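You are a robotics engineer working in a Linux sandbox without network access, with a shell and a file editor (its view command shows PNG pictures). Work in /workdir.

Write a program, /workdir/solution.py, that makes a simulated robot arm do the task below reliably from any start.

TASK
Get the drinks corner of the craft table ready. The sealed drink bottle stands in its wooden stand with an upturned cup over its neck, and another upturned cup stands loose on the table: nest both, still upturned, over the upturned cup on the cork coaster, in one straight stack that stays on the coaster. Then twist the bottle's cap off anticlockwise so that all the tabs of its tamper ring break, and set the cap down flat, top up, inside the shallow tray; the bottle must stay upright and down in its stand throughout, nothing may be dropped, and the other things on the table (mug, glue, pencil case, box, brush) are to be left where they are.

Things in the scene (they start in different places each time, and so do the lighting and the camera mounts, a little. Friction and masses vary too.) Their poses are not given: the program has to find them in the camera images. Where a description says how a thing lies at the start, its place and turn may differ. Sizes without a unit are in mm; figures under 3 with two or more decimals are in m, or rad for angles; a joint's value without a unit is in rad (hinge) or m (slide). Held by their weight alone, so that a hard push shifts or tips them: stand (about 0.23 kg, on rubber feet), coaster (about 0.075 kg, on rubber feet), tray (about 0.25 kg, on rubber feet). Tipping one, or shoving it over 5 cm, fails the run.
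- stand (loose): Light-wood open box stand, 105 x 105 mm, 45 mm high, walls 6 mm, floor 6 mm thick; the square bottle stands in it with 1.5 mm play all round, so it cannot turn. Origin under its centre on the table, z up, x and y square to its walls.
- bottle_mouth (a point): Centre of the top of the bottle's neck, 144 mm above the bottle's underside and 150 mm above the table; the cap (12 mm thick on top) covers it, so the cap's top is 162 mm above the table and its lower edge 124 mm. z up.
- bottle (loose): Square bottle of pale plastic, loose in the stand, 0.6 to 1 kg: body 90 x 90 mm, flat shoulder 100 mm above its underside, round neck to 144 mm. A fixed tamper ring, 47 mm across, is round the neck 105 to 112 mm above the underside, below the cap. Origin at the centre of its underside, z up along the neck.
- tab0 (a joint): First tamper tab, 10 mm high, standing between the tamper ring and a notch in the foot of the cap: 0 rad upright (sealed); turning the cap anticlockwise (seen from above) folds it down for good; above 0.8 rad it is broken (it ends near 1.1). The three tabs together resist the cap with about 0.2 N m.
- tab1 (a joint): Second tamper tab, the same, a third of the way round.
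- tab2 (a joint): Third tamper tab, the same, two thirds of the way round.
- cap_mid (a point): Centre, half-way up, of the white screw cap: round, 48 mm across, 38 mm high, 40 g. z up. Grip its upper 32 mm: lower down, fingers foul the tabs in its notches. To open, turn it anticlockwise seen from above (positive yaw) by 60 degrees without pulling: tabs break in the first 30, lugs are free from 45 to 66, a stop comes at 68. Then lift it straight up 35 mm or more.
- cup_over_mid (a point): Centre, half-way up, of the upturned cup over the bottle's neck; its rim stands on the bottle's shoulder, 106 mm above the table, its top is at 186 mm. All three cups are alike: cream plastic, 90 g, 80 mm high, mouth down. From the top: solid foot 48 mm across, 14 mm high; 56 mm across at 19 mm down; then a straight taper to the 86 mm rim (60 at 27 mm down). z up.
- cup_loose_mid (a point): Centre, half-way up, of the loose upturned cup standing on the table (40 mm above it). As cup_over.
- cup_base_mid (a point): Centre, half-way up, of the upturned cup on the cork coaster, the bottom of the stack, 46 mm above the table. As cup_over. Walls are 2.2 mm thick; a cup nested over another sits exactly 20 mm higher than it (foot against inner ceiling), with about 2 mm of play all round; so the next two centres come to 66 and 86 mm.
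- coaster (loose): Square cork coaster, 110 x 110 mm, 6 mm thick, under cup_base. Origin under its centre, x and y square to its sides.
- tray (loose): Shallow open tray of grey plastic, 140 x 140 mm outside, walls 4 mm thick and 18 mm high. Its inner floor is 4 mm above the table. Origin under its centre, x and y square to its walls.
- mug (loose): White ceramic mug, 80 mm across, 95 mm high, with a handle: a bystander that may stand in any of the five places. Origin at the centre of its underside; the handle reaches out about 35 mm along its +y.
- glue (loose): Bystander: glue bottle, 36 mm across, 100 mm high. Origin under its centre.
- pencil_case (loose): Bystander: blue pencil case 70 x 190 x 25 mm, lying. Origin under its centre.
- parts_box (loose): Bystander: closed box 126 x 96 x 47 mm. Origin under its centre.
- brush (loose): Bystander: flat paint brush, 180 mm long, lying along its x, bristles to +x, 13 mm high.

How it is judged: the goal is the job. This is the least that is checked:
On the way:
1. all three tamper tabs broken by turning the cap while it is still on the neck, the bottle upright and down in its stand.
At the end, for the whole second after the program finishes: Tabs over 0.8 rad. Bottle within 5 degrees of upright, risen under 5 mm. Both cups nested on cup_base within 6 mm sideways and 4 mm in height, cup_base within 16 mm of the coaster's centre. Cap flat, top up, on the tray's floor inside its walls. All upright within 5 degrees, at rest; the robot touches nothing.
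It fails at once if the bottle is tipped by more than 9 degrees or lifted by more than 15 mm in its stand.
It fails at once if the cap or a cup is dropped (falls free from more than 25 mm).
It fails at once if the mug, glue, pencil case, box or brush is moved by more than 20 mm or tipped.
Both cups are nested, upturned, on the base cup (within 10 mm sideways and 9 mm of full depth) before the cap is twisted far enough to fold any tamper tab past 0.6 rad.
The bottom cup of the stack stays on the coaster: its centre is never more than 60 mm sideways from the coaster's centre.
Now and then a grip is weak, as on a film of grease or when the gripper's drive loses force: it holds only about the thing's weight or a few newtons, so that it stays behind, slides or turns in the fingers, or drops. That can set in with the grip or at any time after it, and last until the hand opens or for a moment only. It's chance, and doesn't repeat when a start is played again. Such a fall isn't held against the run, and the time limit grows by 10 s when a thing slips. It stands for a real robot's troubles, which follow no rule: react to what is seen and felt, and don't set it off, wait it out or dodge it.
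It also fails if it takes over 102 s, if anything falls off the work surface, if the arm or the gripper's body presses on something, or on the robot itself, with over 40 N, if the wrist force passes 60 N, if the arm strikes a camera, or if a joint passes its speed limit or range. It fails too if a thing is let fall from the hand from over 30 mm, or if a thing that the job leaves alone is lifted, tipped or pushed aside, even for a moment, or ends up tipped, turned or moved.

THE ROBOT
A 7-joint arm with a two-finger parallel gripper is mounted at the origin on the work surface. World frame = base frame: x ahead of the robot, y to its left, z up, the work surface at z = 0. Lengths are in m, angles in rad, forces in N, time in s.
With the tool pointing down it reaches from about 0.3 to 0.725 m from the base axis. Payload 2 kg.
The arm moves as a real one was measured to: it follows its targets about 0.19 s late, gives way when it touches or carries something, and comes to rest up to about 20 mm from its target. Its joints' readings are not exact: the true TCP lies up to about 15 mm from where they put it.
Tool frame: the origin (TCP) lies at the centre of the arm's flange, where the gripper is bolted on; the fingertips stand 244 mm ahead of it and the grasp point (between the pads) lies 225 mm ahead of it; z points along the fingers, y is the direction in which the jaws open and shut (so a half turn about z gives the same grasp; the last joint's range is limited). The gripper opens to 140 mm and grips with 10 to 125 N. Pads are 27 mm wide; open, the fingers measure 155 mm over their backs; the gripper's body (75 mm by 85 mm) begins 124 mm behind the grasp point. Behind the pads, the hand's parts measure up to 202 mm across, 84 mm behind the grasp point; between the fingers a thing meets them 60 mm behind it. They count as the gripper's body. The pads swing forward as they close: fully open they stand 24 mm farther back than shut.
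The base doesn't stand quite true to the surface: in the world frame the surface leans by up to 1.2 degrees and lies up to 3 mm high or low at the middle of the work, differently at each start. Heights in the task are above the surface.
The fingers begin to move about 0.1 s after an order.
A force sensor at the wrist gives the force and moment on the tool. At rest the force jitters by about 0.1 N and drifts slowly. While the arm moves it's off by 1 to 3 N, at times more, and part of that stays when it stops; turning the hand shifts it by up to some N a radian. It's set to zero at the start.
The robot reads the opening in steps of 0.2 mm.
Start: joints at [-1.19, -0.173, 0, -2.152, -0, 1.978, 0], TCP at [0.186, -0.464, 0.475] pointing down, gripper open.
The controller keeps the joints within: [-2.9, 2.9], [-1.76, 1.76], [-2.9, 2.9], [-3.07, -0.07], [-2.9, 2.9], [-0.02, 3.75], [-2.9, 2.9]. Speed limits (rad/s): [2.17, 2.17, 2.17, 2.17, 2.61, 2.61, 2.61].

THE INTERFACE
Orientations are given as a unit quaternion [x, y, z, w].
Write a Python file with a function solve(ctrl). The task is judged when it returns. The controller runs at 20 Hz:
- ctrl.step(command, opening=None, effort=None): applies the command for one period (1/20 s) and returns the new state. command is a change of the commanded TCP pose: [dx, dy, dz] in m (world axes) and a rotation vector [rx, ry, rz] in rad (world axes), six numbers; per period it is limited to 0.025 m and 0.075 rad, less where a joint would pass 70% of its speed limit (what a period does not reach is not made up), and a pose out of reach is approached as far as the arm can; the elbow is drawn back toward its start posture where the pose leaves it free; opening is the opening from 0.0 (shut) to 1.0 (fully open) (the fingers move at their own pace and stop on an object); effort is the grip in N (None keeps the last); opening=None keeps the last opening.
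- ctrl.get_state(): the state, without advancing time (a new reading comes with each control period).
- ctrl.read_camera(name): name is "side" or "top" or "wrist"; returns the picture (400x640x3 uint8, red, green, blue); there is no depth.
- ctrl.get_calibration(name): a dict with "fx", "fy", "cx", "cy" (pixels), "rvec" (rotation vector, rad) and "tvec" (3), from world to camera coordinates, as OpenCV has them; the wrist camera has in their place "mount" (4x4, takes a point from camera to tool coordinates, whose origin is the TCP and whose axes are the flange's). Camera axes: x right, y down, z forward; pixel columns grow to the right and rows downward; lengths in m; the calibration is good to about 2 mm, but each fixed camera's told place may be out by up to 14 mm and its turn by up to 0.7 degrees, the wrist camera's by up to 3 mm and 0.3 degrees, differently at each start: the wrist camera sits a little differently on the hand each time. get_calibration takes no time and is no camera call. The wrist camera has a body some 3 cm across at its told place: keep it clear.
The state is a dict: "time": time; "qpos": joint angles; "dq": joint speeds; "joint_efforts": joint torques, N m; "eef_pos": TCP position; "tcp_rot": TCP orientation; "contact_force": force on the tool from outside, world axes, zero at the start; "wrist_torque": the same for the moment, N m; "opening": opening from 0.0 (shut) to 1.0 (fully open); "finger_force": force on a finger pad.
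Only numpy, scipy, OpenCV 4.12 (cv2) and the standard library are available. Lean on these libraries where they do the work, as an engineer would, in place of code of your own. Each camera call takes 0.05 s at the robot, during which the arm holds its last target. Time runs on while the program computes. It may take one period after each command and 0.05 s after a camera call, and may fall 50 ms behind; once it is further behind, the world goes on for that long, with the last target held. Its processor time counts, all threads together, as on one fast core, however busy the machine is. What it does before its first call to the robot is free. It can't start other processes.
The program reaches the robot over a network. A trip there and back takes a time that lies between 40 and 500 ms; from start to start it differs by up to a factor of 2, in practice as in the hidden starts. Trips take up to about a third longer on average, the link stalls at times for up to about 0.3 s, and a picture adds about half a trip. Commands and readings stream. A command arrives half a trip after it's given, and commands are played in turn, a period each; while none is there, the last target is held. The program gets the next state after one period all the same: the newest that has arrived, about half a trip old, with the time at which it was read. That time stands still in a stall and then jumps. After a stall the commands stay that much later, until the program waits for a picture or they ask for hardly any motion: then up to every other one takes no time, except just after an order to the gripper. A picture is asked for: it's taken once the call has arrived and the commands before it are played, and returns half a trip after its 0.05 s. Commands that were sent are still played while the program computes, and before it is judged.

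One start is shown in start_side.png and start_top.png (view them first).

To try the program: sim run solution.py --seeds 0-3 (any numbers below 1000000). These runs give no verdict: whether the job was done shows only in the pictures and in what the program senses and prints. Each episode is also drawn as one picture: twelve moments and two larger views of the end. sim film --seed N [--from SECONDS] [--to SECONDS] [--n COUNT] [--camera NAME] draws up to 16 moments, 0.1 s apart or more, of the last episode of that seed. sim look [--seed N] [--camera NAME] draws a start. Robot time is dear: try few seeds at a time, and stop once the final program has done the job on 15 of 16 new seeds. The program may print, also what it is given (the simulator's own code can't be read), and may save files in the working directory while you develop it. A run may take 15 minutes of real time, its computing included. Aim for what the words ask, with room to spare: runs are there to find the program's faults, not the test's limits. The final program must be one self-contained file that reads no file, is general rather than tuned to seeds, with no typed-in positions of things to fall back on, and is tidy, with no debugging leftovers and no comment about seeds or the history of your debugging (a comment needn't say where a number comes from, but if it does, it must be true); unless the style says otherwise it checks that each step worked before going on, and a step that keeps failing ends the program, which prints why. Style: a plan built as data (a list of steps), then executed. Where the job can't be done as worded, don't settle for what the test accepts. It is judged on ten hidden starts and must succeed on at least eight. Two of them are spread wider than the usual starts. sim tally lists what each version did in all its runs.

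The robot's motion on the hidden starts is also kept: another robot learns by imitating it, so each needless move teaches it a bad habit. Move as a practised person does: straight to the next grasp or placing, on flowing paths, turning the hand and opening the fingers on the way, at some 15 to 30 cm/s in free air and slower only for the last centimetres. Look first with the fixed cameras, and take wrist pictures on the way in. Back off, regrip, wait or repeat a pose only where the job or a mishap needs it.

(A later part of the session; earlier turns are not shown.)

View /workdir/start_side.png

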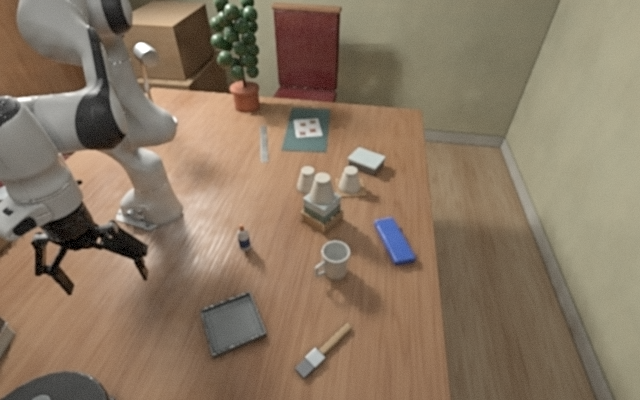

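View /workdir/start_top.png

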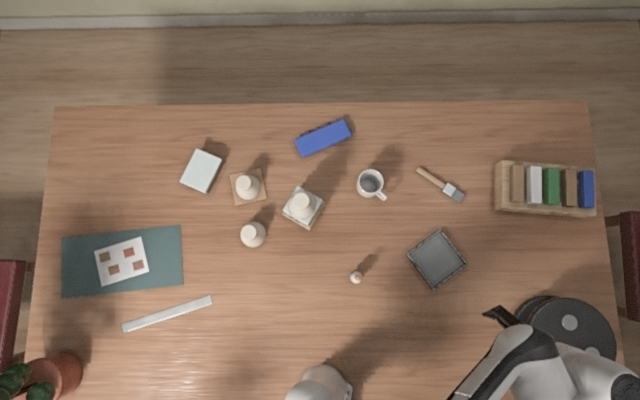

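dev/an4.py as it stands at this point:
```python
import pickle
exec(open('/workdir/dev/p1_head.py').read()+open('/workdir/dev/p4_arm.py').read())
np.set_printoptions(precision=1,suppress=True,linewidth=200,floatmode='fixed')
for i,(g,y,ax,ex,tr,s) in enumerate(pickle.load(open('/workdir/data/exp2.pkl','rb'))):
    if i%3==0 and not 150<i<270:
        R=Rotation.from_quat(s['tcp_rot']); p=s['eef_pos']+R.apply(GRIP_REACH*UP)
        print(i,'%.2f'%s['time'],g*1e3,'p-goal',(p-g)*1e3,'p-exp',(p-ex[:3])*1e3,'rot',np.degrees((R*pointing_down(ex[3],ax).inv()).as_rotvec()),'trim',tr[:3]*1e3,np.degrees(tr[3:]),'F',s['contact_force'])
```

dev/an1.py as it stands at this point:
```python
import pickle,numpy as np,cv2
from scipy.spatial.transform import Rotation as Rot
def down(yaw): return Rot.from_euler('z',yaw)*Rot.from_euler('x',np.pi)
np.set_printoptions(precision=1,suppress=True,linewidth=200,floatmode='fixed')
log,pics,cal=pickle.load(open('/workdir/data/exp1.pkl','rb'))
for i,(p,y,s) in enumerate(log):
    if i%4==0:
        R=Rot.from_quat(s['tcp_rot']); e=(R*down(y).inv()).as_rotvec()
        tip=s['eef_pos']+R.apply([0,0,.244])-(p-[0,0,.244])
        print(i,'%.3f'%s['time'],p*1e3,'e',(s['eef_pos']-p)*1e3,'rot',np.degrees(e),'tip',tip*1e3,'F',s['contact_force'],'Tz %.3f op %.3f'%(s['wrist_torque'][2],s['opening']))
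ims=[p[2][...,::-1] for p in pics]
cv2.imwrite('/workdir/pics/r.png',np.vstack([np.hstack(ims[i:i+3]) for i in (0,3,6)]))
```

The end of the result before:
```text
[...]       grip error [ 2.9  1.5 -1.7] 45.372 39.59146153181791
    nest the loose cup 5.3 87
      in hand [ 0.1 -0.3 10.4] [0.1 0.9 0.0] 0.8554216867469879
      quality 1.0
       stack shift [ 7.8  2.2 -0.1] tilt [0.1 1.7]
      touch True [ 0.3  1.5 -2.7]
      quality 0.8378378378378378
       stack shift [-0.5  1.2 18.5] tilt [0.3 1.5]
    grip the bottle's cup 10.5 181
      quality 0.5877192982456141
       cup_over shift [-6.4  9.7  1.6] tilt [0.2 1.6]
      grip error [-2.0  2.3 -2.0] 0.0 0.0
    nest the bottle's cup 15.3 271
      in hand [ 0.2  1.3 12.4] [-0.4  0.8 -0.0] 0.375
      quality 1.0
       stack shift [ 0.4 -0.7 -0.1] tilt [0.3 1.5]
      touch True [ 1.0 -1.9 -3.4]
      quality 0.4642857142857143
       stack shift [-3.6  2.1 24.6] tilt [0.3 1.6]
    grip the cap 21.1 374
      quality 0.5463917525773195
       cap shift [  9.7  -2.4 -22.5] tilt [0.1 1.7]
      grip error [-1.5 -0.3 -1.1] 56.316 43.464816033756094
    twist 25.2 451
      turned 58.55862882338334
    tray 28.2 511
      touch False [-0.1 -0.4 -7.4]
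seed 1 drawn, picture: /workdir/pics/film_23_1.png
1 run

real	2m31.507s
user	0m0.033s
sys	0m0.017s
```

View /workdir/pics/film_23_1.png

```bash
cd /workdir; cat > dev/show.py <<'E'
import pickle,sys
exec(open('/workdir/dev/p1_head.py').read()+open('/workdir/dev/p4_arm.py').read())
np.set_printoptions(precision=1,suppress=True,linewidth=220,floatmode='fixed')
d=pickle.load(open(f'/workdir/data/r{sys.argv[1]}.pkl','rb'))
if len(sys.argv)>2:
  a,b,k=map(int,sys.argv[2:5])
  for i in range(a,min(b,len(d['log'])),k):
    c,op,ef,s=d['log'][i]; g,y,ax,ex,tr,sl,_=d['notes'][i]
    R=Rotation.from_quat(s['tcp_rot']); p=s['eef_pos']+R.apply(GRIP_REACH*UP); fy=np.arctan2(*R.apply([1,0,0])[1::-1])
    print(i,'%.2f'%s['time'],g*1e3,'y %.0f %.0f'%(np.degrees(y),np.degrees(fy)),'p-g',(p-g)*1e3,'p-e',(p-ex[:3])*1e3,'r',np.degrees((R*pointing_down(fy,ax).inv()).as_rotvec())[:2],'tr',tr[:3]*1e3,'F',s['contact_force'],'Tz %.2f gap %.1f ff %.0f'%(s['wrist_torque'][2],s['opening']*140,s['finger_force']),op or '')
else:
  ims=[]
  for i,n,a,b,im in d['pics']:
    if n=='wrist' and i>0:
        o=cv2.resize(im[110:330,200:440,::-1],None,fx=2,fy=2,interpolation=cv2.INTER_CUBIC); cv2.putText(o,str(i),(5,20),0,.7,(0,255,0),2); ims.append(o)
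  while len(ims)%4: ims.append(ims[0]*0)
  cv2.imwrite('/workdir/pics/r.png',np.vstack([np.hstack(ims[i:i+4]) for i in range(0,len(ims),4)]))
E
python3 dev/show.py 1; python3 dev/show.py 1 50 280 2
```

View /workdir/pics/r.png

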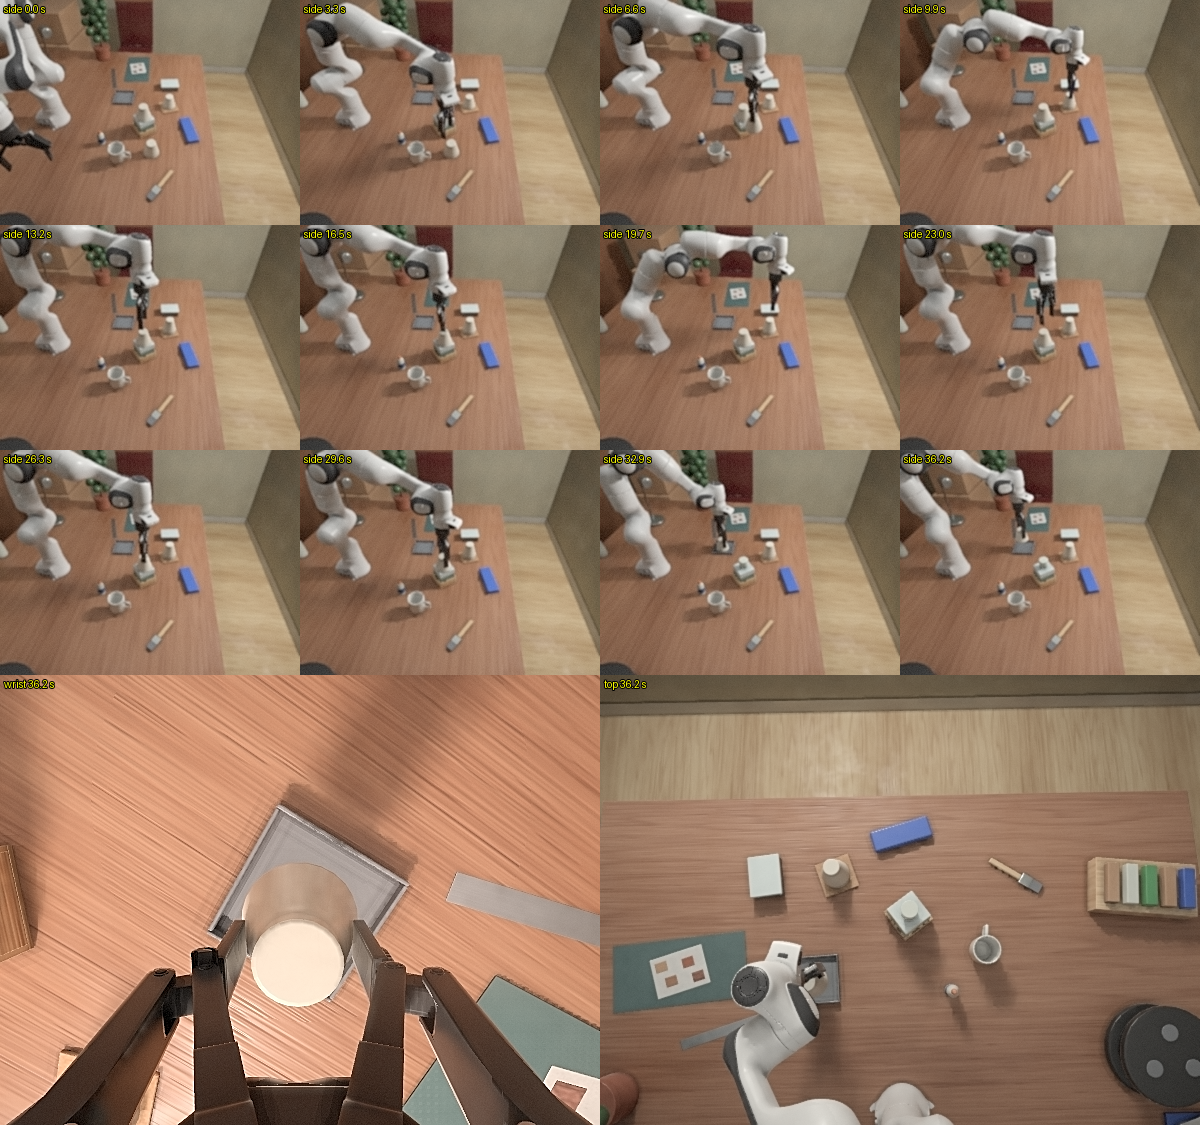

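```text
50 3.17 [ 603.0 -165.0  130.0] y -15 -19 p-g [-30.4 -16.6   8.7] p-e [-6.0  0.9  2.8] r [-0.2 -0.2] tr [-0.4 -0.3 -2.7] F [1.0 1.8 0.1] Tz 0.03 gap 82.1 ff 0 
52 3.27 [ 603.0 -165.0  130.0] y -15 -17 p-g [-14.0  -5.6   3.9] p-e [-2.0  3.0  1.0] r [-0.0 -0.4] tr [-0.2 -0.6 -2.8] F [ 1.5  2.4 -0.4] Tz 0.03 gap 82.1 ff 0 
54 3.64 [ 603.0 -165.1  129.9] y -15 -15 p-g [ 4.5  0.7 -2.2] p-e [ 4.9  0.9 -2.4] r [ 0.3 -0.8] tr [-0.1 -0.7 -2.9] F [ 1.4  1.5 -0.6] Tz 0.03 gap 82.1 ff 0 
56 3.75 [ 603.6 -166.9  128.4] y -15 -15 p-g [ 4.4  1.0 -0.1] p-e [ 5.1 -0.9 -1.7] r [ 0.3 -0.9] tr [-0.1 -0.7 -2.9] F [ 1.1  1.7 -0.4] Tz 0.03 gap 82.1 ff 0 
58 3.86 [ 605.3 -172.4  123.9] y -15 -15 p-g [2.9 6.1 4.6] p-e [ 5.2 -1.3 -1.5] r [ 0.4 -0.9] tr [-0.1 -0.7 -2.9] F [ 0.7  2.1 -0.4] Tz 0.05 gap 82.1 ff 0 
60 3.94 [ 607.8 -180.8  117.1] y -15 -15 p-g [ 0.4 14.3 11.4] p-e [ 5.1 -1.3 -1.3] r [ 0.6 -0.9] tr [-0.2 -0.7 -2.9] F [ 0.8  2.0 -0.5] Tz 0.04 gap 82.1 ff 0 
62 4.03 [ 610.5 -189.8  109.7] y -15 -15 p-g [-2.4 22.4 18.5] p-e [ 4.5 -0.4 -0.1] r [ 0.7 -0.9] tr [-0.6 -0.8 -2.9] F [ 0.5  2.3 -0.1] Tz 0.03 gap 82.1 ff 0 
64 4.15 [ 612.8 -197.5  102.2] y -15 -15 p-g [-4.8 26.5 23.8] p-e [3.0 0.8 1.4] r [ 0.8 -0.7] tr [-1.0 -0.8 -3.0] F [0.9 2.2 0.5] Tz 0.04 gap 82.1 ff 0 
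66 4.25 [ 614.1 -201.7   94.5] y -15 -15 p-g [-6.3 25.0 27.1] p-e [0.6 2.0 2.8] r [ 1.0 -0.4] tr [-1.3 -0.8 -3.1] F [0.6 1.7 0.3] Tz 0.03 gap 82.1 ff 0 
68 4.36 [ 614.3 -202.9   86.7] y -15 -15 p-g [-6.2 17.2 27.9] p-e [-1.5  1.0  2.5] r [ 1.0 -0.1] tr [-1.4 -0.8 -3.2] F [1.1 1.8 0.6] Tz 0.04 gap 82.1 ff 0 
70 4.46 [ 614.3 -203.2   80.3] y -15 -15 p-g [-4.9  8.8 26.3] p-e [-2.3 -0.4  1.7] r [1.0 0.1] tr [-1.3 -0.7 -3.2] F [0.8 1.0 0.6] Tz 0.02 gap 82.1 ff 0 
72 4.55 [ 614.3 -203.3   77.0] y -15 -16 p-g [-3.6  2.8 21.5] p-e [-2.5 -1.6  1.2] r [0.8 0.1] tr [-1.1 -0.6 -3.3] F [1.3 1.5 0.2] Tz 0.03 gap 82.1 ff 0 
74 4.65 [ 614.3 -203.3   76.4] y -15 -16 p-g [-2.5 -0.9 13.4] p-e [-2.1 -2.8  0.0] r [0.5 0.1] tr [-0.8 -0.3 -3.3] F [1.1 0.7 0.2] Tz 0.03 gap 82.1 ff 0 
76 4.74 [ 614.3 -203.3   76.4] y -15 -15 p-g [-1.4 -1.9  6.6] p-e [-1.3 -2.7 -0.5] r [0.3 0.2] tr [-0.6 -0.0 -3.4] F [ 1.3  1.4 -0.2] Tz 0.04 gap 82.1 ff 0 
78 4.83 [ 614.3 -203.3   76.4] y -15 -15 p-g [-0.2 -1.1  1.4] p-e [-0.2 -1.5 -1.7] r [0.1 0.2] tr [-0.5  0.1 -3.4] F [ 1.0  1.6 -0.0] Tz 0.03 gap 82.1 ff 0 
80 4.96 [ 614.3 -203.3   76.4] y -15 -15 p-g [ 1.3  1.0 -2.1] p-e [ 1.3  0.9 -3.4] r [0.1 0.2] tr [-0.5  0.1 -3.4] F [ 0.6  1.2 -0.5] Tz 0.02 gap 82.1 ff 0 
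82 5.03 [ 614.3 -203.3   76.4] y -15 -15 p-g [ 1.8  1.8 -2.3] p-e [ 1.8  1.7 -2.8] r [0.1 0.2] tr [-0.5  0.1 -3.4] F [0.7 1.4 0.1] Tz 0.03 gap 82.1 ff 0 
84 5.14 [ 614.3 -203.3   76.4] y -15 -15 p-g [ 2.5  1.9 -2.2] p-e [ 2.5  1.9 -2.4] r [0.0 0.1] tr [-0.5  0.1 -3.4] F [1.1 1.5 0.2] Tz 0.03 gap 67.9 ff 0 
86 5.26 [ 614.3 -203.3   76.4] y -15 -15 p-g [ 2.9  1.5 -1.7] p-e [ 2.9  1.5 -1.8] r [-0.1  0.0] tr [-0.5  0.1 -3.4] F [0.8 1.4 0.3] Tz 0.06 gap 45.4 ff 40 
88 5.35 [ 614.3 -203.3   77.1] y -15 -15 p-g [ 2.7  1.0 -2.5] p-e [ 2.7  1.0 -1.8] r [-0.2  0.1] tr [-0.5  0.1 -3.4] F [0.9 2.0 1.1] Tz 0.03 gap 45.4 ff 40 
90 5.43 [ 614.3 -203.3   81.6] y -15 -15 p-g [ 2.8  1.0 -7.0] p-e [ 2.8  1.0 -1.8] r [-0.3  0.1] tr [-0.5  0.1 -3.4] F [0.6 2.0 2.3] Tz 0.04 gap 45.4 ff 40 
92 5.55 [ 614.3 -203.3   92.2] y -14 -15 p-g [  2.8   1.1 -17.5] p-e [ 2.8  1.1 -1.8] r [-0.3  0.1] tr [-0.5  0.1 -3.4] F [0.4 2.2 2.0] Tz 0.06 gap 45.4 ff 40 
94 5.64 [ 614.3 -203.2  108.0] y -13 -15 p-g [  2.8   1.0 -33.2] p-e [ 2.8  1.1 -2.6] r [-0.4  0.1] tr [-0.6  0.1 -3.4] F [0.7 2.1 0.2] Tz 0.04 gap 45.4 ff 40 
96 5.75 [ 614.5 -202.5  126.1] y -12 -15 p-g [  2.3  -0.2 -50.8] p-e [ 2.5  0.6 -6.2] r [-0.5  0.1] tr [-1.0 -0.0 -3.4] F [ 0.7  2.1 -1.5] Tz 0.02 gap 45.4 ff 40 
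98 5.85 [ 615.4 -198.7  144.9] y -11 -15 p-g [  0.6  -4.5 -66.3] p-e [  1.7   0.0 -11.8] r [-0.5  0.4] tr [-1.2 -0.1 -3.4] F [ 0.5  1.6 -2.6] Tz 0.02 gap 45.4 ff 40 
100 5.95 [ 617.3 -190.5  164.8] y -9 -14 p-g [ -1.3 -13.2 -76.4] p-e [  1.7  -0.5 -15.6] r [-0.4  0.5] tr [-1.3 -0.1 -3.4] F [ 0.1  1.8 -3.1] Tz 0.03 gap 45.4 ff 40 
102 6.06 [ 620.1 -178.6  185.4] y -8 -13 p-g [ -3.4 -24.8 -79.3] p-e [  2.1  -1.1 -14.2] r [-0.3  0.5] tr [-1.5 -0.1 -3.4] F [ 1.3  1.1 -1.6] Tz 0.04 gap 45.4 ff 40 
104 6.14 [ 623.2 -165.5  206.4] y -7 -12 p-g [ -5.7 -36.3 -83.3] p-e [  2.1  -2.8 -15.2] r [-0.2  0.4] tr [-1.7 -0.2 -3.4] F [ 0.8  1.6 -1.6] Tz 0.03 gap 45.4 ff 40 
106 6.26 [ 626.2 -152.3  227.4] y -6 -10 p-g [ -7.4 -43.6 -78.9] p-e [ 1.8 -3.9 -9.1] r [-0.2  0.3] tr [-1.8 -0.3 -3.3] F [ 0.7  1.6 -0.9] Tz 0.04 gap 45.4 ff 40 
108 6.36 [ 629.3 -139.0  248.3] y -4 -9 p-g [ -8.7 -47.4 -77.9] p-e [ 1.3 -4.6 -7.4] r [-0.2  0.2] tr [-2.0 -0.3 -3.3] F [ 0.6  1.6 -1.6] Tz 0.04 gap 45.4 ff 40 
110 6.46 [ 632.7 -124.6  267.1] y -3 -8 p-g [ -9.6 -48.9 -75.2] p-e [ 0.9 -3.8 -6.6] r [-0.2  0.1] tr [-2.1 -0.3 -3.3] F [ 0.8  1.2 -1.9] Tz 0.03 gap 45.4 ff 40 
112 6.54 [ 636.7 -107.2  280.2] y -2 -7 p-g [-11.5 -54.4 -70.7] p-e [ 0.2 -4.6 -9.8] r [-0.2  0.1] tr [-2.2 -0.3 -3.3] F [ 0.7  2.4 -1.5] Tz 0.04 gap 45.4 ff 40 
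114 6.65 [641.7 -86.0 286.1] y -1 -5 p-g [-13.5 -59.8 -53.9] p-e [-0.0 -1.9 -7.7] r [-0.2  0.0] tr [-2.2 -0.3 -3.2] F [ 0.7  1.5 -1.3] Tz 0.05 gap 45.4 ff 40 
116 6.76 [647.2 -62.4 287.1] y 1 -4 p-g [-16.1 -67.9 -33.0] p-e [-0.4 -0.7 -4.6] r [-0.2 -0.0] tr [-2.3 -0.5 -3.1] F [ 0.9  1.3 -0.3] Tz 0.03 gap 45.4 ff 40 
118 6.84 [652.8 -38.5 285.1] y 2 -3 p-g [-19.1 -79.3 -16.6] p-e [-1.8 -5.1 -4.3] r [-0.3 -0.1] tr [-2.3 -0.5 -3.0] F [ 0.5  1.8 -1.5] Tz 0.05 gap 45.4 ff 40 
120 6.96 [658.2 -15.3 279.7] y 3 -1 p-g [-20.9 -81.4   2.9] p-e [-2.8 -3.9  1.6] r [-0.2 -0.2] tr [-2.2 -0.6 -2.9] F [-0.1  1.5  0.1] Tz 0.04 gap 45.4 ff 40 
122 7.06 [663.4   7.1 270.9] y 5 0 p-g [-22.7 -81.2  17.4] p-e [-4.6 -3.6  4.0] r [-0.1 -0.2] tr [-2.1 -0.6 -3.1] F [ 0.1  1.1 -0.3] Tz 0.04 gap 45.4 ff 40 
124 7.15 [668.6  29.2 260.6] y 6 1 p-g [-21.7 -80.8  27.7] p-e [-3.8 -4.2  4.2] r [-0.0 -0.4] tr [-2.0 -0.6 -3.3] F [0.9 3.0 0.2] Tz 0.05 gap 45.4 ff 40 
126 7.25 [673.7  51.3 249.9] y 7 3 p-g [-22.9 -78.6  32.1] p-e [-5.2 -3.0  2.0] r [-0.0 -0.1] tr [-1.8 -0.7 -3.4] F [ 0.4  1.8 -0.8] Tz 0.04 gap 45.4 ff 40 
128 7.34 [678.8  73.3 239.3] y 8 4 p-g [-25.1 -79.3  34.0] p-e [-7.5 -4.2  0.5] r [-0.1  0.2] tr [-1.6 -0.7 -3.4] F [ 0.0  2.0 -0.7] Tz 0.05 gap 45.4 ff 40 
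130 7.42 [684.0  95.3 228.7] y 10 5 p-g [-26.8 -82.7  35.8] p-e [-9.4 -7.9  0.8] r [-0.1  0.3] tr [-1.4 -0.8 -3.4] F [ 0.3  2.0 -0.9] Tz 0.04 gap 45.4 ff 40 
132 7.54 [689.1 117.4 218.1] y 11 6 p-g [-26.7 -79.7  33.5] p-e [-9.3 -4.9 -2.1] r [-0.2  0.4] tr [-1.1 -0.8 -3.2] F [ 0.0  2.0 -0.9] Tz 0.05 gap 45.4 ff 40 
134 7.62 [694.2 139.3 207.5] y 12 7 p-g [-27.9 -84.0  34.8] p-e [-10.5  -9.4  -1.0] r [-0.2  0.4] tr [-0.9 -0.8 -3.0] F [ 0.3  1.8 -1.4] Tz 0.05 gap 45.4 ff 40 
136 7.76 [698.9 159.2 197.9] y 13 9 p-g [-26.2 -75.5  30.4] p-e [-9.3 -3.1 -4.4] r [-0.2  0.5] tr [-0.6 -0.8 -2.7] F [ 0.5  1.0 -0.2] Tz 0.05 gap 45.4 ff 40 
138 7.85 [702.1 173.2 191.2] y 14 10 p-g [-23.9 -69.4  29.0] p-e [-8.9 -5.1 -2.0] r [-0.2  0.6] tr [-0.4 -0.7 -2.5] F [-0.1  2.8 -0.9] Tz 0.05 gap 45.4 ff 40 
140 7.94 [703.6 179.6 188.1] y 14 11 p-g [-19.4 -55.6  23.8] p-e [-7.9 -6.6  0.2] r [-0.1  0.5] tr [-0.2 -0.7 -2.3] F [1.4 2.0 0.2] Tz 0.04 gap 45.4 ff 40 
142 8.05 [704.0 181.0 187.4] y 14 13 p-g [-13.6 -33.6  13.9] p-e [-6.4 -2.9 -0.9] r [-0.1  0.5] tr [ 0.1 -0.7 -2.2] F [-0.1  3.5 -1.6] Tz 0.05 gap 45.4 ff 40 
144 8.15 [704.0 181.0 187.4] y 14 14 p-g [ -8.9 -14.8   4.7] p-e [-5.2  0.9 -2.9] r [0.0 0.5] tr [ 0.4 -0.7 -2.0] F [ 1.0  3.2 -1.2] Tz 0.05 gap 45.4 ff 40 
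146 8.55 [704.0 181.0 187.2] y 14 14 p-g [ 2.8  2.7 -4.3] p-e [ 2.9  3.2 -4.7] r [ 0.3 -0.0] tr [ 0.7 -0.7 -1.9] F [ 0.5  2.5 -0.9] Tz 0.05 gap 45.4 ff 40 
148 8.65 [703.7 181.1 184.8] y 14 14 p-g [ 4.4  1.8 -0.5] p-e [ 4.2  2.1 -3.1] r [ 0.3 -0.2] tr [ 0.6 -0.7 -1.8] F [ 0.4  2.4 -1.0] Tz 0.04 gap 45.4 ff 40 
150 8.76 [702.9 181.4 177.6] y 14 14 p-g [5.6 1.5 7.3] p-e [ 4.6  1.9 -2.5] r [ 0.4 -0.3] tr [ 0.6 -0.7 -1.8] F [ 0.4  2.6 -0.8] Tz 0.04 gap 45.4 ff 40 
152 8.85 [701.7 181.8 166.5] y 14 14 p-g [ 6.9  0.9 18.3] p-e [ 4.6  1.6 -2.2] r [ 0.3 -0.3] tr [ 0.5 -0.7 -1.8] F [ 0.4  2.5 -0.8] Tz 0.04 gap 45.4 ff 40 
154 8.94 [700.6 182.1 154.6] y 14 14 p-g [ 7.6  0.1 29.0] p-e [ 4.6  1.0 -1.0] r [ 0.2 -0.2] tr [ 0.1 -0.8 -1.8] F [ 0.1  2.3 -0.5] Tz 0.04 gap 45.4 ff 40 
156 9.03 [700.2 182.0 142.6] y 14 14 p-g [ 8.0  0.4 36.7] p-e [5.1 1.0 0.7] r [ 0.2 -0.3] tr [-0.4 -0.9 -1.7] F [ 0.8  2.0 -0.3] Tz 0.04 gap 45.4 ff 40 
158 9.12 [700.0 181.7 130.7] y 14 14 p-g [ 7.7  1.2 41.4] p-e [5.8 1.2 2.8] r [ 0.1 -0.3] tr [-0.9 -1.1 -1.7] F [0.4 2.1 0.0] Tz 0.04 gap 45.4 ff 40 
160 9.25 [700.0 181.4 120.1] y 14 14 p-g [ 6.2  2.0 36.3] p-e [ 5.1  1.4 -2.1] r [ 0.1 -0.2] tr [-1.4 -1.2 -1.6] F [ 1.0  2.8 -0.7] Tz 0.04 gap 45.4 ff 40 
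162 9.36 [700.0 181.2 112.9] y 14 15 p-g [ 4.1  1.8 29.9] p-e [ 3.6  1.1 -4.2] r [-0.0 -0.1] tr [-1.8 -1.3 -1.6] F [ 0.4  2.0 -1.1] Tz 0.04 gap 45.4 ff 40 
164 9.46 [700.0 181.1 109.1] y 14 15 p-g [ 2.2  1.2 22.2] p-e [ 1.9  0.5 -4.1] r [-0.1 -0.0] tr [-2.1 -1.4 -1.6] F [ 0.4  2.7 -1.7] Tz 0.04 gap 45.4 ff 40 
166 9.54 [700.0 181.0 106.6] y 14 14 p-g [ 1.1  0.7 16.1] p-e [ 1.0  0.2 -2.1] r [-0.1  0.1] tr [-2.2 -1.4 -1.6] F [ 0.3  2.9 -0.9] Tz 0.04 gap 45.4 ff 40 
168 9.63 [700.0 180.9 104.1] y 14 14 p-g [ 0.7  0.6 10.3] p-e [ 0.6  0.3 -2.6] r [-0.0  0.2] tr [-2.3 -1.5 -1.6] F [ 0.2  2.7 -1.2] Tz 0.03 gap 45.4 ff 40 
170 9.74 [700.0 180.8 101.6] y 14 14 p-g [0.3 1.1 6.0] p-e [ 0.3  0.8 -4.3] r [0.1 0.2] tr [-2.4 -1.5 -1.6] F [ 0.6  2.8 -0.7] Tz 0.03 gap 45.4 ff 40 
172 9.85 [700.0 180.8  99.1] y 14 14 p-g [0.1 1.3 4.9] p-e [ 0.1  1.0 -4.3] r [0.1 0.3] tr [-2.4 -1.6 -1.6] F [ 0.0  2.7 -0.9] Tz 0.04 gap 45.4 ff 40 
174 9.95 [700.0 180.7  96.6] y 14 14 p-g [0.1 1.5 5.8] p-e [ 0.1  1.2 -3.0] r [0.1 0.2] tr [-2.4 -1.8 -1.6] F [-0.0  2.7 -1.1] Tz 0.04 gap 45.4 ff 40 
176 10.04 [700.0 180.6  94.1] y 14 14 p-g [0.2 1.6 6.9] p-e [ 0.2  1.3 -1.7] r [0.1 0.1] tr [-2.5 -1.9 -1.6] F [ 0.6  2.5 -0.7] Tz 0.03 gap 45.4 ff 40 
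178 10.15 [700.0 180.6 100.2] y 14 14 p-g [ 0.4  1.9 -0.0] p-e [0.4 1.7 0.1] r [0.2 0.1] tr [-2.5 -2.0 -1.6] F [-0.5  2.5  3.1] Tz 0.04 gap 45.4 ff 40 0.5857142857142856
180 10.25 [700.0 180.6 100.2] y 14 14 p-g [ 0.5  1.9 -0.1] p-e [0.5 1.8 2.6] r [0.2 0.1] tr [-2.5 -2.0 -1.6] F [-0.8  2.3  3.8] Tz 0.03 gap 45.4 ff 40 
182 10.64 [700.0 180.6  99.5] y 14 14 p-g [ 1.2 -0.8  0.5] p-e [ 1.2 -0.9  0.1] r [-0.1 -0.0] tr [-2.5 -2.0 -1.6] F [ 0.9  2.4 -0.0] Tz 0.05 gap 82.1 ff 0 
184 10.70 [700.0 180.6  96.5] y 14 14 p-g [ 1.3 -1.0  3.5] p-e [ 1.3 -1.0 -0.1] r [-0.1 -0.0] tr [-2.5 -2.0 -1.6] F [0.7 2.5 0.0] Tz 0.04 gap 82.1 ff 0 
186 10.83 [700.0 180.6  94.5] y 13 14 p-g [ 1.3 -1.0  5.4] p-e [ 1.3 -1.0 -0.2] r [-0.1 -0.0] tr [-2.5 -2.0 -1.6] F [ 0.8  2.5 -0.1] Tz 0.04 gap 82.1 ff 0 
188 10.93 [700.0 180.6  99.6] y 12 14 p-g [ 1.4 -0.9  0.2] p-e [ 1.4 -0.9  0.5] r [-0.1 -0.0] tr [-2.5 -1.9 -1.6] F [0.7 2.5 0.3] Tz 0.05 gap 82.1 ff 0 
190 11.03 [699.6 179.9 113.1] y 11 14 p-g [  2.4  -0.2 -14.8] p-e [ 2.0 -0.8  1.2] r [-0.0 -0.1] tr [-2.7 -1.9 -1.6] F [0.8 2.7 0.3] Tz 0.05 gap 82.1 ff 0 
192 11.12 [697.2 175.9 129.7] y 10 14 p-g [  4.1   3.3 -33.0] p-e [ 1.3 -1.4  0.7] r [-0.0 -0.1] tr [-2.8 -1.8 -1.6] F [ 0.4  2.4 -0.8] Tz 0.05 gap 82.1 ff 0 
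194 11.24 [691.1 165.7 145.2] y 9 13 p-g [ 10.4  13.1 -47.2] p-e [ 1.5 -1.7 -2.3] r [-0.1 -0.1] tr [-2.9 -1.7 -1.6] F [ 0.5  2.7 -1.3] Tz 0.04 gap 82.1 ff 0 
196 11.32 [681.9 150.2 159.4] y 7 12 p-g [ 19.4  28.3 -57.3] p-e [ 1.9 -1.2 -8.8] r [-0.1 -0.1] tr [-3.0 -1.5 -1.6] F [ 0.8  3.5 -1.2] Tz 0.04 gap 82.1 ff 0 
198 11.44 [671.2 132.4 173.0] y 6 11 p-g [ 29.0  44.1 -56.8] p-e [ 3.1  0.5 -8.7] r [-0.0 -0.2] tr [-3.1 -1.2 -1.5] F [ 0.5  2.5 -1.6] Tz 0.04 gap 82.1 ff 0 
200 11.54 [660.5 114.3 186.5] y 5 10 p-g [ 38.7  56.3 -53.1] p-e [ 7.1  3.3 -6.1] r [ 0.1 -0.5] tr [-3.2 -1.0 -1.4] F [ 0.1  3.0 -0.4] Tz 0.05 gap 82.1 ff 0 
202 11.63 [649.7  96.2 200.0] y 4 9 p-g [ 48.9  64.8 -50.0] p-e [14.5  7.1 -3.7] r [ 0.2 -1.3] tr [-3.4 -0.9 -1.5] F [0.6 3.2 0.1] Tz 0.03 gap 82.1 ff 0 
204 11.72 [638.9  78.2 213.4] y 3 7 p-g [ 55.0  69.1 -48.2] p-e [19.3  9.3 -2.3] r [ 0.2 -1.7] tr [-3.7 -0.8 -1.7] F [0.9 2.5 0.2] Tz 0.03 gap 82.1 ff 0 
206 11.84 [627.9  59.7 225.5] y 1 6 p-g [ 55.6  65.7 -42.9] p-e [19.2  4.6  1.5] r [ 0.1 -1.8] tr [-3.9 -0.7 -2.0] F [0.7 2.1 0.8] Tz 0.02 gap 82.1 ff 0 
208 11.94 [616.3  40.2 234.3] y 0 5 p-g [ 56.3  65.2 -37.7] p-e [18.9  2.3  1.9] r [ 0.0 -1.6] tr [-4.2 -0.6 -2.2] F [1.2 1.9 0.3] Tz 0.03 gap 82.1 ff 0 
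210 12.02 [604.1  19.6 239.3] y -1 4 p-g [ 59.9  70.9 -32.5] p-e [20.9  5.5 -1.3] r [-0.0 -1.5] tr [-4.4 -0.4 -2.4] F [ 2.3  1.6 -0.3] Tz 0.02 gap 82.1 ff 0 
212 12.14 [591.5  -1.6 242.0] y -2 2 p-g [ 57.7  68.2 -19.3] p-e [17.1 -0.0  2.6] r [-0.1 -1.4] tr [-4.6 -0.1 -2.7] F [ 1.0  3.0 -0.1] Tz 0.03 gap 82.1 ff 0 
214 12.22 [579.5 -21.6 244.2] y -3 1 p-g [ 60.6  73.8 -13.3] p-e [19.5  4.9  1.3] r [-0.1 -1.4] tr [-4.9  0.1 -2.9] F [1.2 2.8 1.2] Tz 0.04 gap 82.1 ff 0 
216 12.33 [570.6 -36.7 245.8] y -4 -0 p-g [55.2 65.6 -5.9] p-e [17.1  1.7  4.0] r [-0.2 -1.3] tr [-5.1  0.4 -3.2] F [1.6 1.9 0.6] Tz 0.04 gap 82.1 ff 0 
218 12.44 [565.9 -44.4 246.6] y -5 -2 p-g [44.6 50.4 -2.8] p-e [14.3 -0.4  3.9] r [-0.2 -1.0] tr [-5.4  0.6 -3.4] F [1.0 1.8 0.7] Tz 0.03 gap 82.1 ff 0 
220 12.54 [564.7 -46.5 246.8] y -5 -3 p-g [31.2 31.7 -1.4] p-e [11.4 -1.7  2.7] r [-0.1 -0.5] tr [-5.6  0.9 -3.6] F [0.2 1.6 0.5] Tz 0.03 gap 82.1 ff 0 
222 12.64 [564.6 -46.6 246.8] y -5 -4 p-g [18.1 14.2 -0.4] p-e [ 7.5 -3.7  1.7] r [-0.0 -0.2] tr [-6.0  1.2 -3.8] F [0.4 1.0 0.4] Tz 0.03 gap 82.1 ff 0 
224 12.70 [564.6 -46.6 246.8] y -5 -4 p-g [11.8  6.8  0.1] p-e [ 7.1 -1.2  1.0] r [ 0.1 -0.0] tr [-6.4  1.5 -4.0] F [-0.1  0.5  1.0] Tz 0.03 gap 82.1 ff 0 
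226 13.11 [564.6 -46.5 246.7] y -5 -5 p-g [-2.4  2.0 -1.1] p-e [-2.6  1.7 -1.2] r [0.3 0.5] tr [-6.7  1.7 -4.0] F [0.8 2.2 0.1] Tz 0.04 gap 82.1 ff 0 
228 13.19 [564.0 -45.5 244.6] y -5 -4 p-g [-2.0  1.4  0.5] p-e [-2.7  2.3 -1.7] r [0.3 0.5] tr [-6.6  1.7 -4.0] F [ 0.7  1.8 -0.1] Tz 0.03 gap 82.1 ff 0 
230 13.32 [562.1 -42.6 238.2] y -5 -4 p-g [-0.2 -1.4  6.7] p-e [-2.7  2.5 -1.9] r [0.3 0.5] tr [-6.6  1.7 -4.0] F [0.8 1.9 0.3] Tz 0.04 gap 82.1 ff 0 
232 13.41 [559.8 -39.0 229.0] y -5 -4 p-g [ 2.3 -4.9 15.8] p-e [-2.5  2.5 -1.7] r [0.3 0.5] tr [-6.6  1.6 -4.0] F [0.8 1.6 0.2] Tz 0.03 gap 82.1 ff 0 
234 13.52 [558.5 -37.2 220.0] y -5 -4 p-g [ 3.7 -6.2 23.5] p-e [-1.8  2.1 -1.0] r [0.2 0.4] tr [-6.5  1.5 -4.1] F [0.9 1.8 0.9] Tz 0.04 gap 82.1 ff 0 
236 13.59 [558.2 -37.0 211.9] y -5 -5 p-g [ 3.6 -5.1 28.7] p-e [-0.6  1.1  1.5] r [0.2 0.4] tr [-6.3  1.4 -4.2] F [1.0 1.0 0.6] Tz 0.02 gap 82.1 ff 0 
238 13.72 [558.2 -37.1 205.8] y -5 -5 p-g [ 2.1 -1.0 25.9] p-e [-0.3  2.1  0.2] r [0.2 0.4] tr [-6.3  1.2 -4.3] F [0.4 1.9 0.0] Tz 0.04 gap 82.1 ff 0 
240 13.81 [558.2 -37.2 202.9] y -5 -5 p-g [ 0.5  1.8 20.5] p-e [-0.6  3.0  0.2] r [0.2 0.4] tr [-6.3  1.0 -4.3] F [ 1.3  1.7 -0.2] Tz 0.04 gap 82.1 ff 0 
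242 13.88 [558.2 -37.2 202.4] y -5 -5 p-g [-0.8  3.2 15.1] p-e [-1.3  3.5  2.2] r [0.3 0.5] tr [-6.2  0.7 -4.4] F [ 1.1  2.1 -0.2] Tz 0.04 gap 82.1 ff 0 
244 14.02 [558.2 -37.2 202.4] y -5 -5 p-g [-2.7  3.9  4.8] p-e [-2.9  4.0 -1.8] r [0.3 0.5] tr [-6.0  0.3 -4.4] F [ 0.9  1.7 -0.5] Tz 0.04 gap 82.1 ff 0 
246 14.12 [558.2 -37.2 202.4] y -5 -5 p-g [-3.2  3.6  0.0] p-e [-3.3  3.7 -2.8] r [0.3 0.5] tr [-5.6 -0.2 -4.4] F [ 1.0  1.9 -0.4] Tz 0.03 gap 82.1 ff 0 
248 14.21 [558.2 -37.2 202.4] y -5 -5 p-g [-3.4  3.3 -1.9] p-e [-3.4  3.3 -3.1] r [0.3 0.5] tr [-5.4 -0.4 -4.4] F [ 1.0  2.0 -0.0] Tz 0.04 gap 82.1 ff 0 
250 14.31 [558.2 -37.2 202.4] y -5 -5 p-g [-3.1  3.0 -2.3] p-e [-3.1  3.0 -2.8] r [0.3 0.4] tr [-5.3 -0.5 -4.4] F [0.9 2.1 0.1] Tz 0.04 gap 82.1 ff 0 
252 14.42 [558.2 -37.2 202.4] y -5 -5 p-g [-2.5  2.6 -2.1] p-e [-2.5  2.6 -2.3] r [0.3 0.3] tr [-5.3 -0.5 -4.4] F [ 0.5  2.0 -0.1] Tz 0.04 gap 82.1 ff 0 
254 14.49 [558.2 -37.2 202.4] y -5 -5 p-g [-2.3  2.5 -2.0] p-e [-2.3  2.5 -2.1] r [0.3 0.3] tr [-5.3 -0.5 -4.4] F [0.7 2.0 0.2] Tz 0.03 gap 82.1 ff 0 
256 14.60 [558.2 -37.2 202.4] y -5 -5 p-g [-2.1  2.3 -2.0] p-e [-2.1  2.3 -2.1] r [0.3 0.3] tr [-5.3 -0.5 -4.4] F [ 0.8  2.1 -0.3] Tz 0.04 gap 78.0 ff 0 
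258 14.72 [558.2 -37.2 202.4] y -5 -5 p-g [-2.0  2.3 -2.0] p-e [-2.0  2.3 -2.0] r [0.3 0.2] tr [-5.3 -0.5 -4.4] F [ 0.7  2.0 -0.2] Tz 0.04 gap 49.2 ff 0 
260 14.82 [558.2 -37.2 202.4] y -5 -5 p-g [-2.0  2.3 -2.0] p-e [-2.0  2.3 -2.0] r [0.3 0.3] tr [-5.3 -0.5 -4.4] F [ 0.6  2.0 -0.2] Tz 0.04 gap 24.2 ff 0 
262 14.91 [558.2 -37.2 202.4] y -5 -5 p-g [-2.0  2.3 -2.0] p-e [-2.0  2.3 -2.0] r [0.3 0.2] tr [-5.3 -0.5 -4.4] F [0.6 2.1 0.0] Tz 0.04 gap 1.8 ff 0 
264 15.01 [558.2 -37.2 202.4] y -5 -5 p-g [-2.0  2.4 -2.0] p-e [-2.0  2.4 -2.0] r [0.3 0.2] tr [-5.3 -0.5 -4.4] F [ 0.6  2.0 -0.1] Tz 0.04 gap 0.0 ff 0 
266 15.10 [558.2 -37.2 202.4] y -5 -5 p-g [-2.0  2.4 -2.0] p-e [-2.0  2.4 -2.0] r [0.3 0.2] tr [-5.3 -0.5 -4.4] F [ 0.7  1.9 -0.0] Tz 0.04 gap 0.0 ff 0 
268 15.22 [558.2 -37.2 202.4] y -5 -5 p-g [-2.0  2.3 -2.0] p-e [-2.0  2.3 -2.0] r [0.3 0.3] tr [-5.3 -0.5 -4.4] F [ 0.6  2.2 -0.1] Tz 0.04 gap 0.0 ff 0 
270 15.32 [558.2 -37.2 202.4] y -5 -5 p-g [-2.0  2.3 -2.0] p-e [-2.0  2.3 -2.0] r [0.3 0.3] tr [-5.3 -0.5 -4.4] F [ 0.8  2.3 -0.2] Tz 0.04 gap 0.0 ff 0 
272 15.40 [558.2 -37.2 201.7] y -5 -5 p-g [-2.0  2.2 -1.3] p-e [-2.0  2.2 -2.0] r [0.3 0.3] tr [-5.3 -0.5 -4.4] F [ 0.8  2.1 -0.1] Tz 0.04 gap 0.0 ff 0 
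274 15.49 [558.2 -37.2 197.3] y -5 -5 p-g [-2.0  2.1  3.2] p-e [-2.0  2.1 -2.0] r [0.2 0.3] tr [-5.3 -0.5 -4.4] F [ 0.7  2.0 -0.1] Tz 0.04 gap 0.0 ff 0 
276 15.61 [558.2 -37.2 186.7] y -4 -5 p-g [-2.0  2.0 13.8] p-e [-2.0  2.0 -2.0] r [0.2 0.3] tr [-5.3 -0.5 -4.4] F [ 0.7  2.1 -0.1] Tz 0.04 gap 0.0 ff 0 
278 15.72 [558.2 -37.2 170.8] y -3 -5 p-g [-1.9  1.9 29.4] p-e [-1.9  1.9 -1.2] r [0.2 0.2] tr [-5.2 -0.6 -4.4] F [0.8 2.0 0.0] Tz 0.03 gap 0.0 ff 0
```

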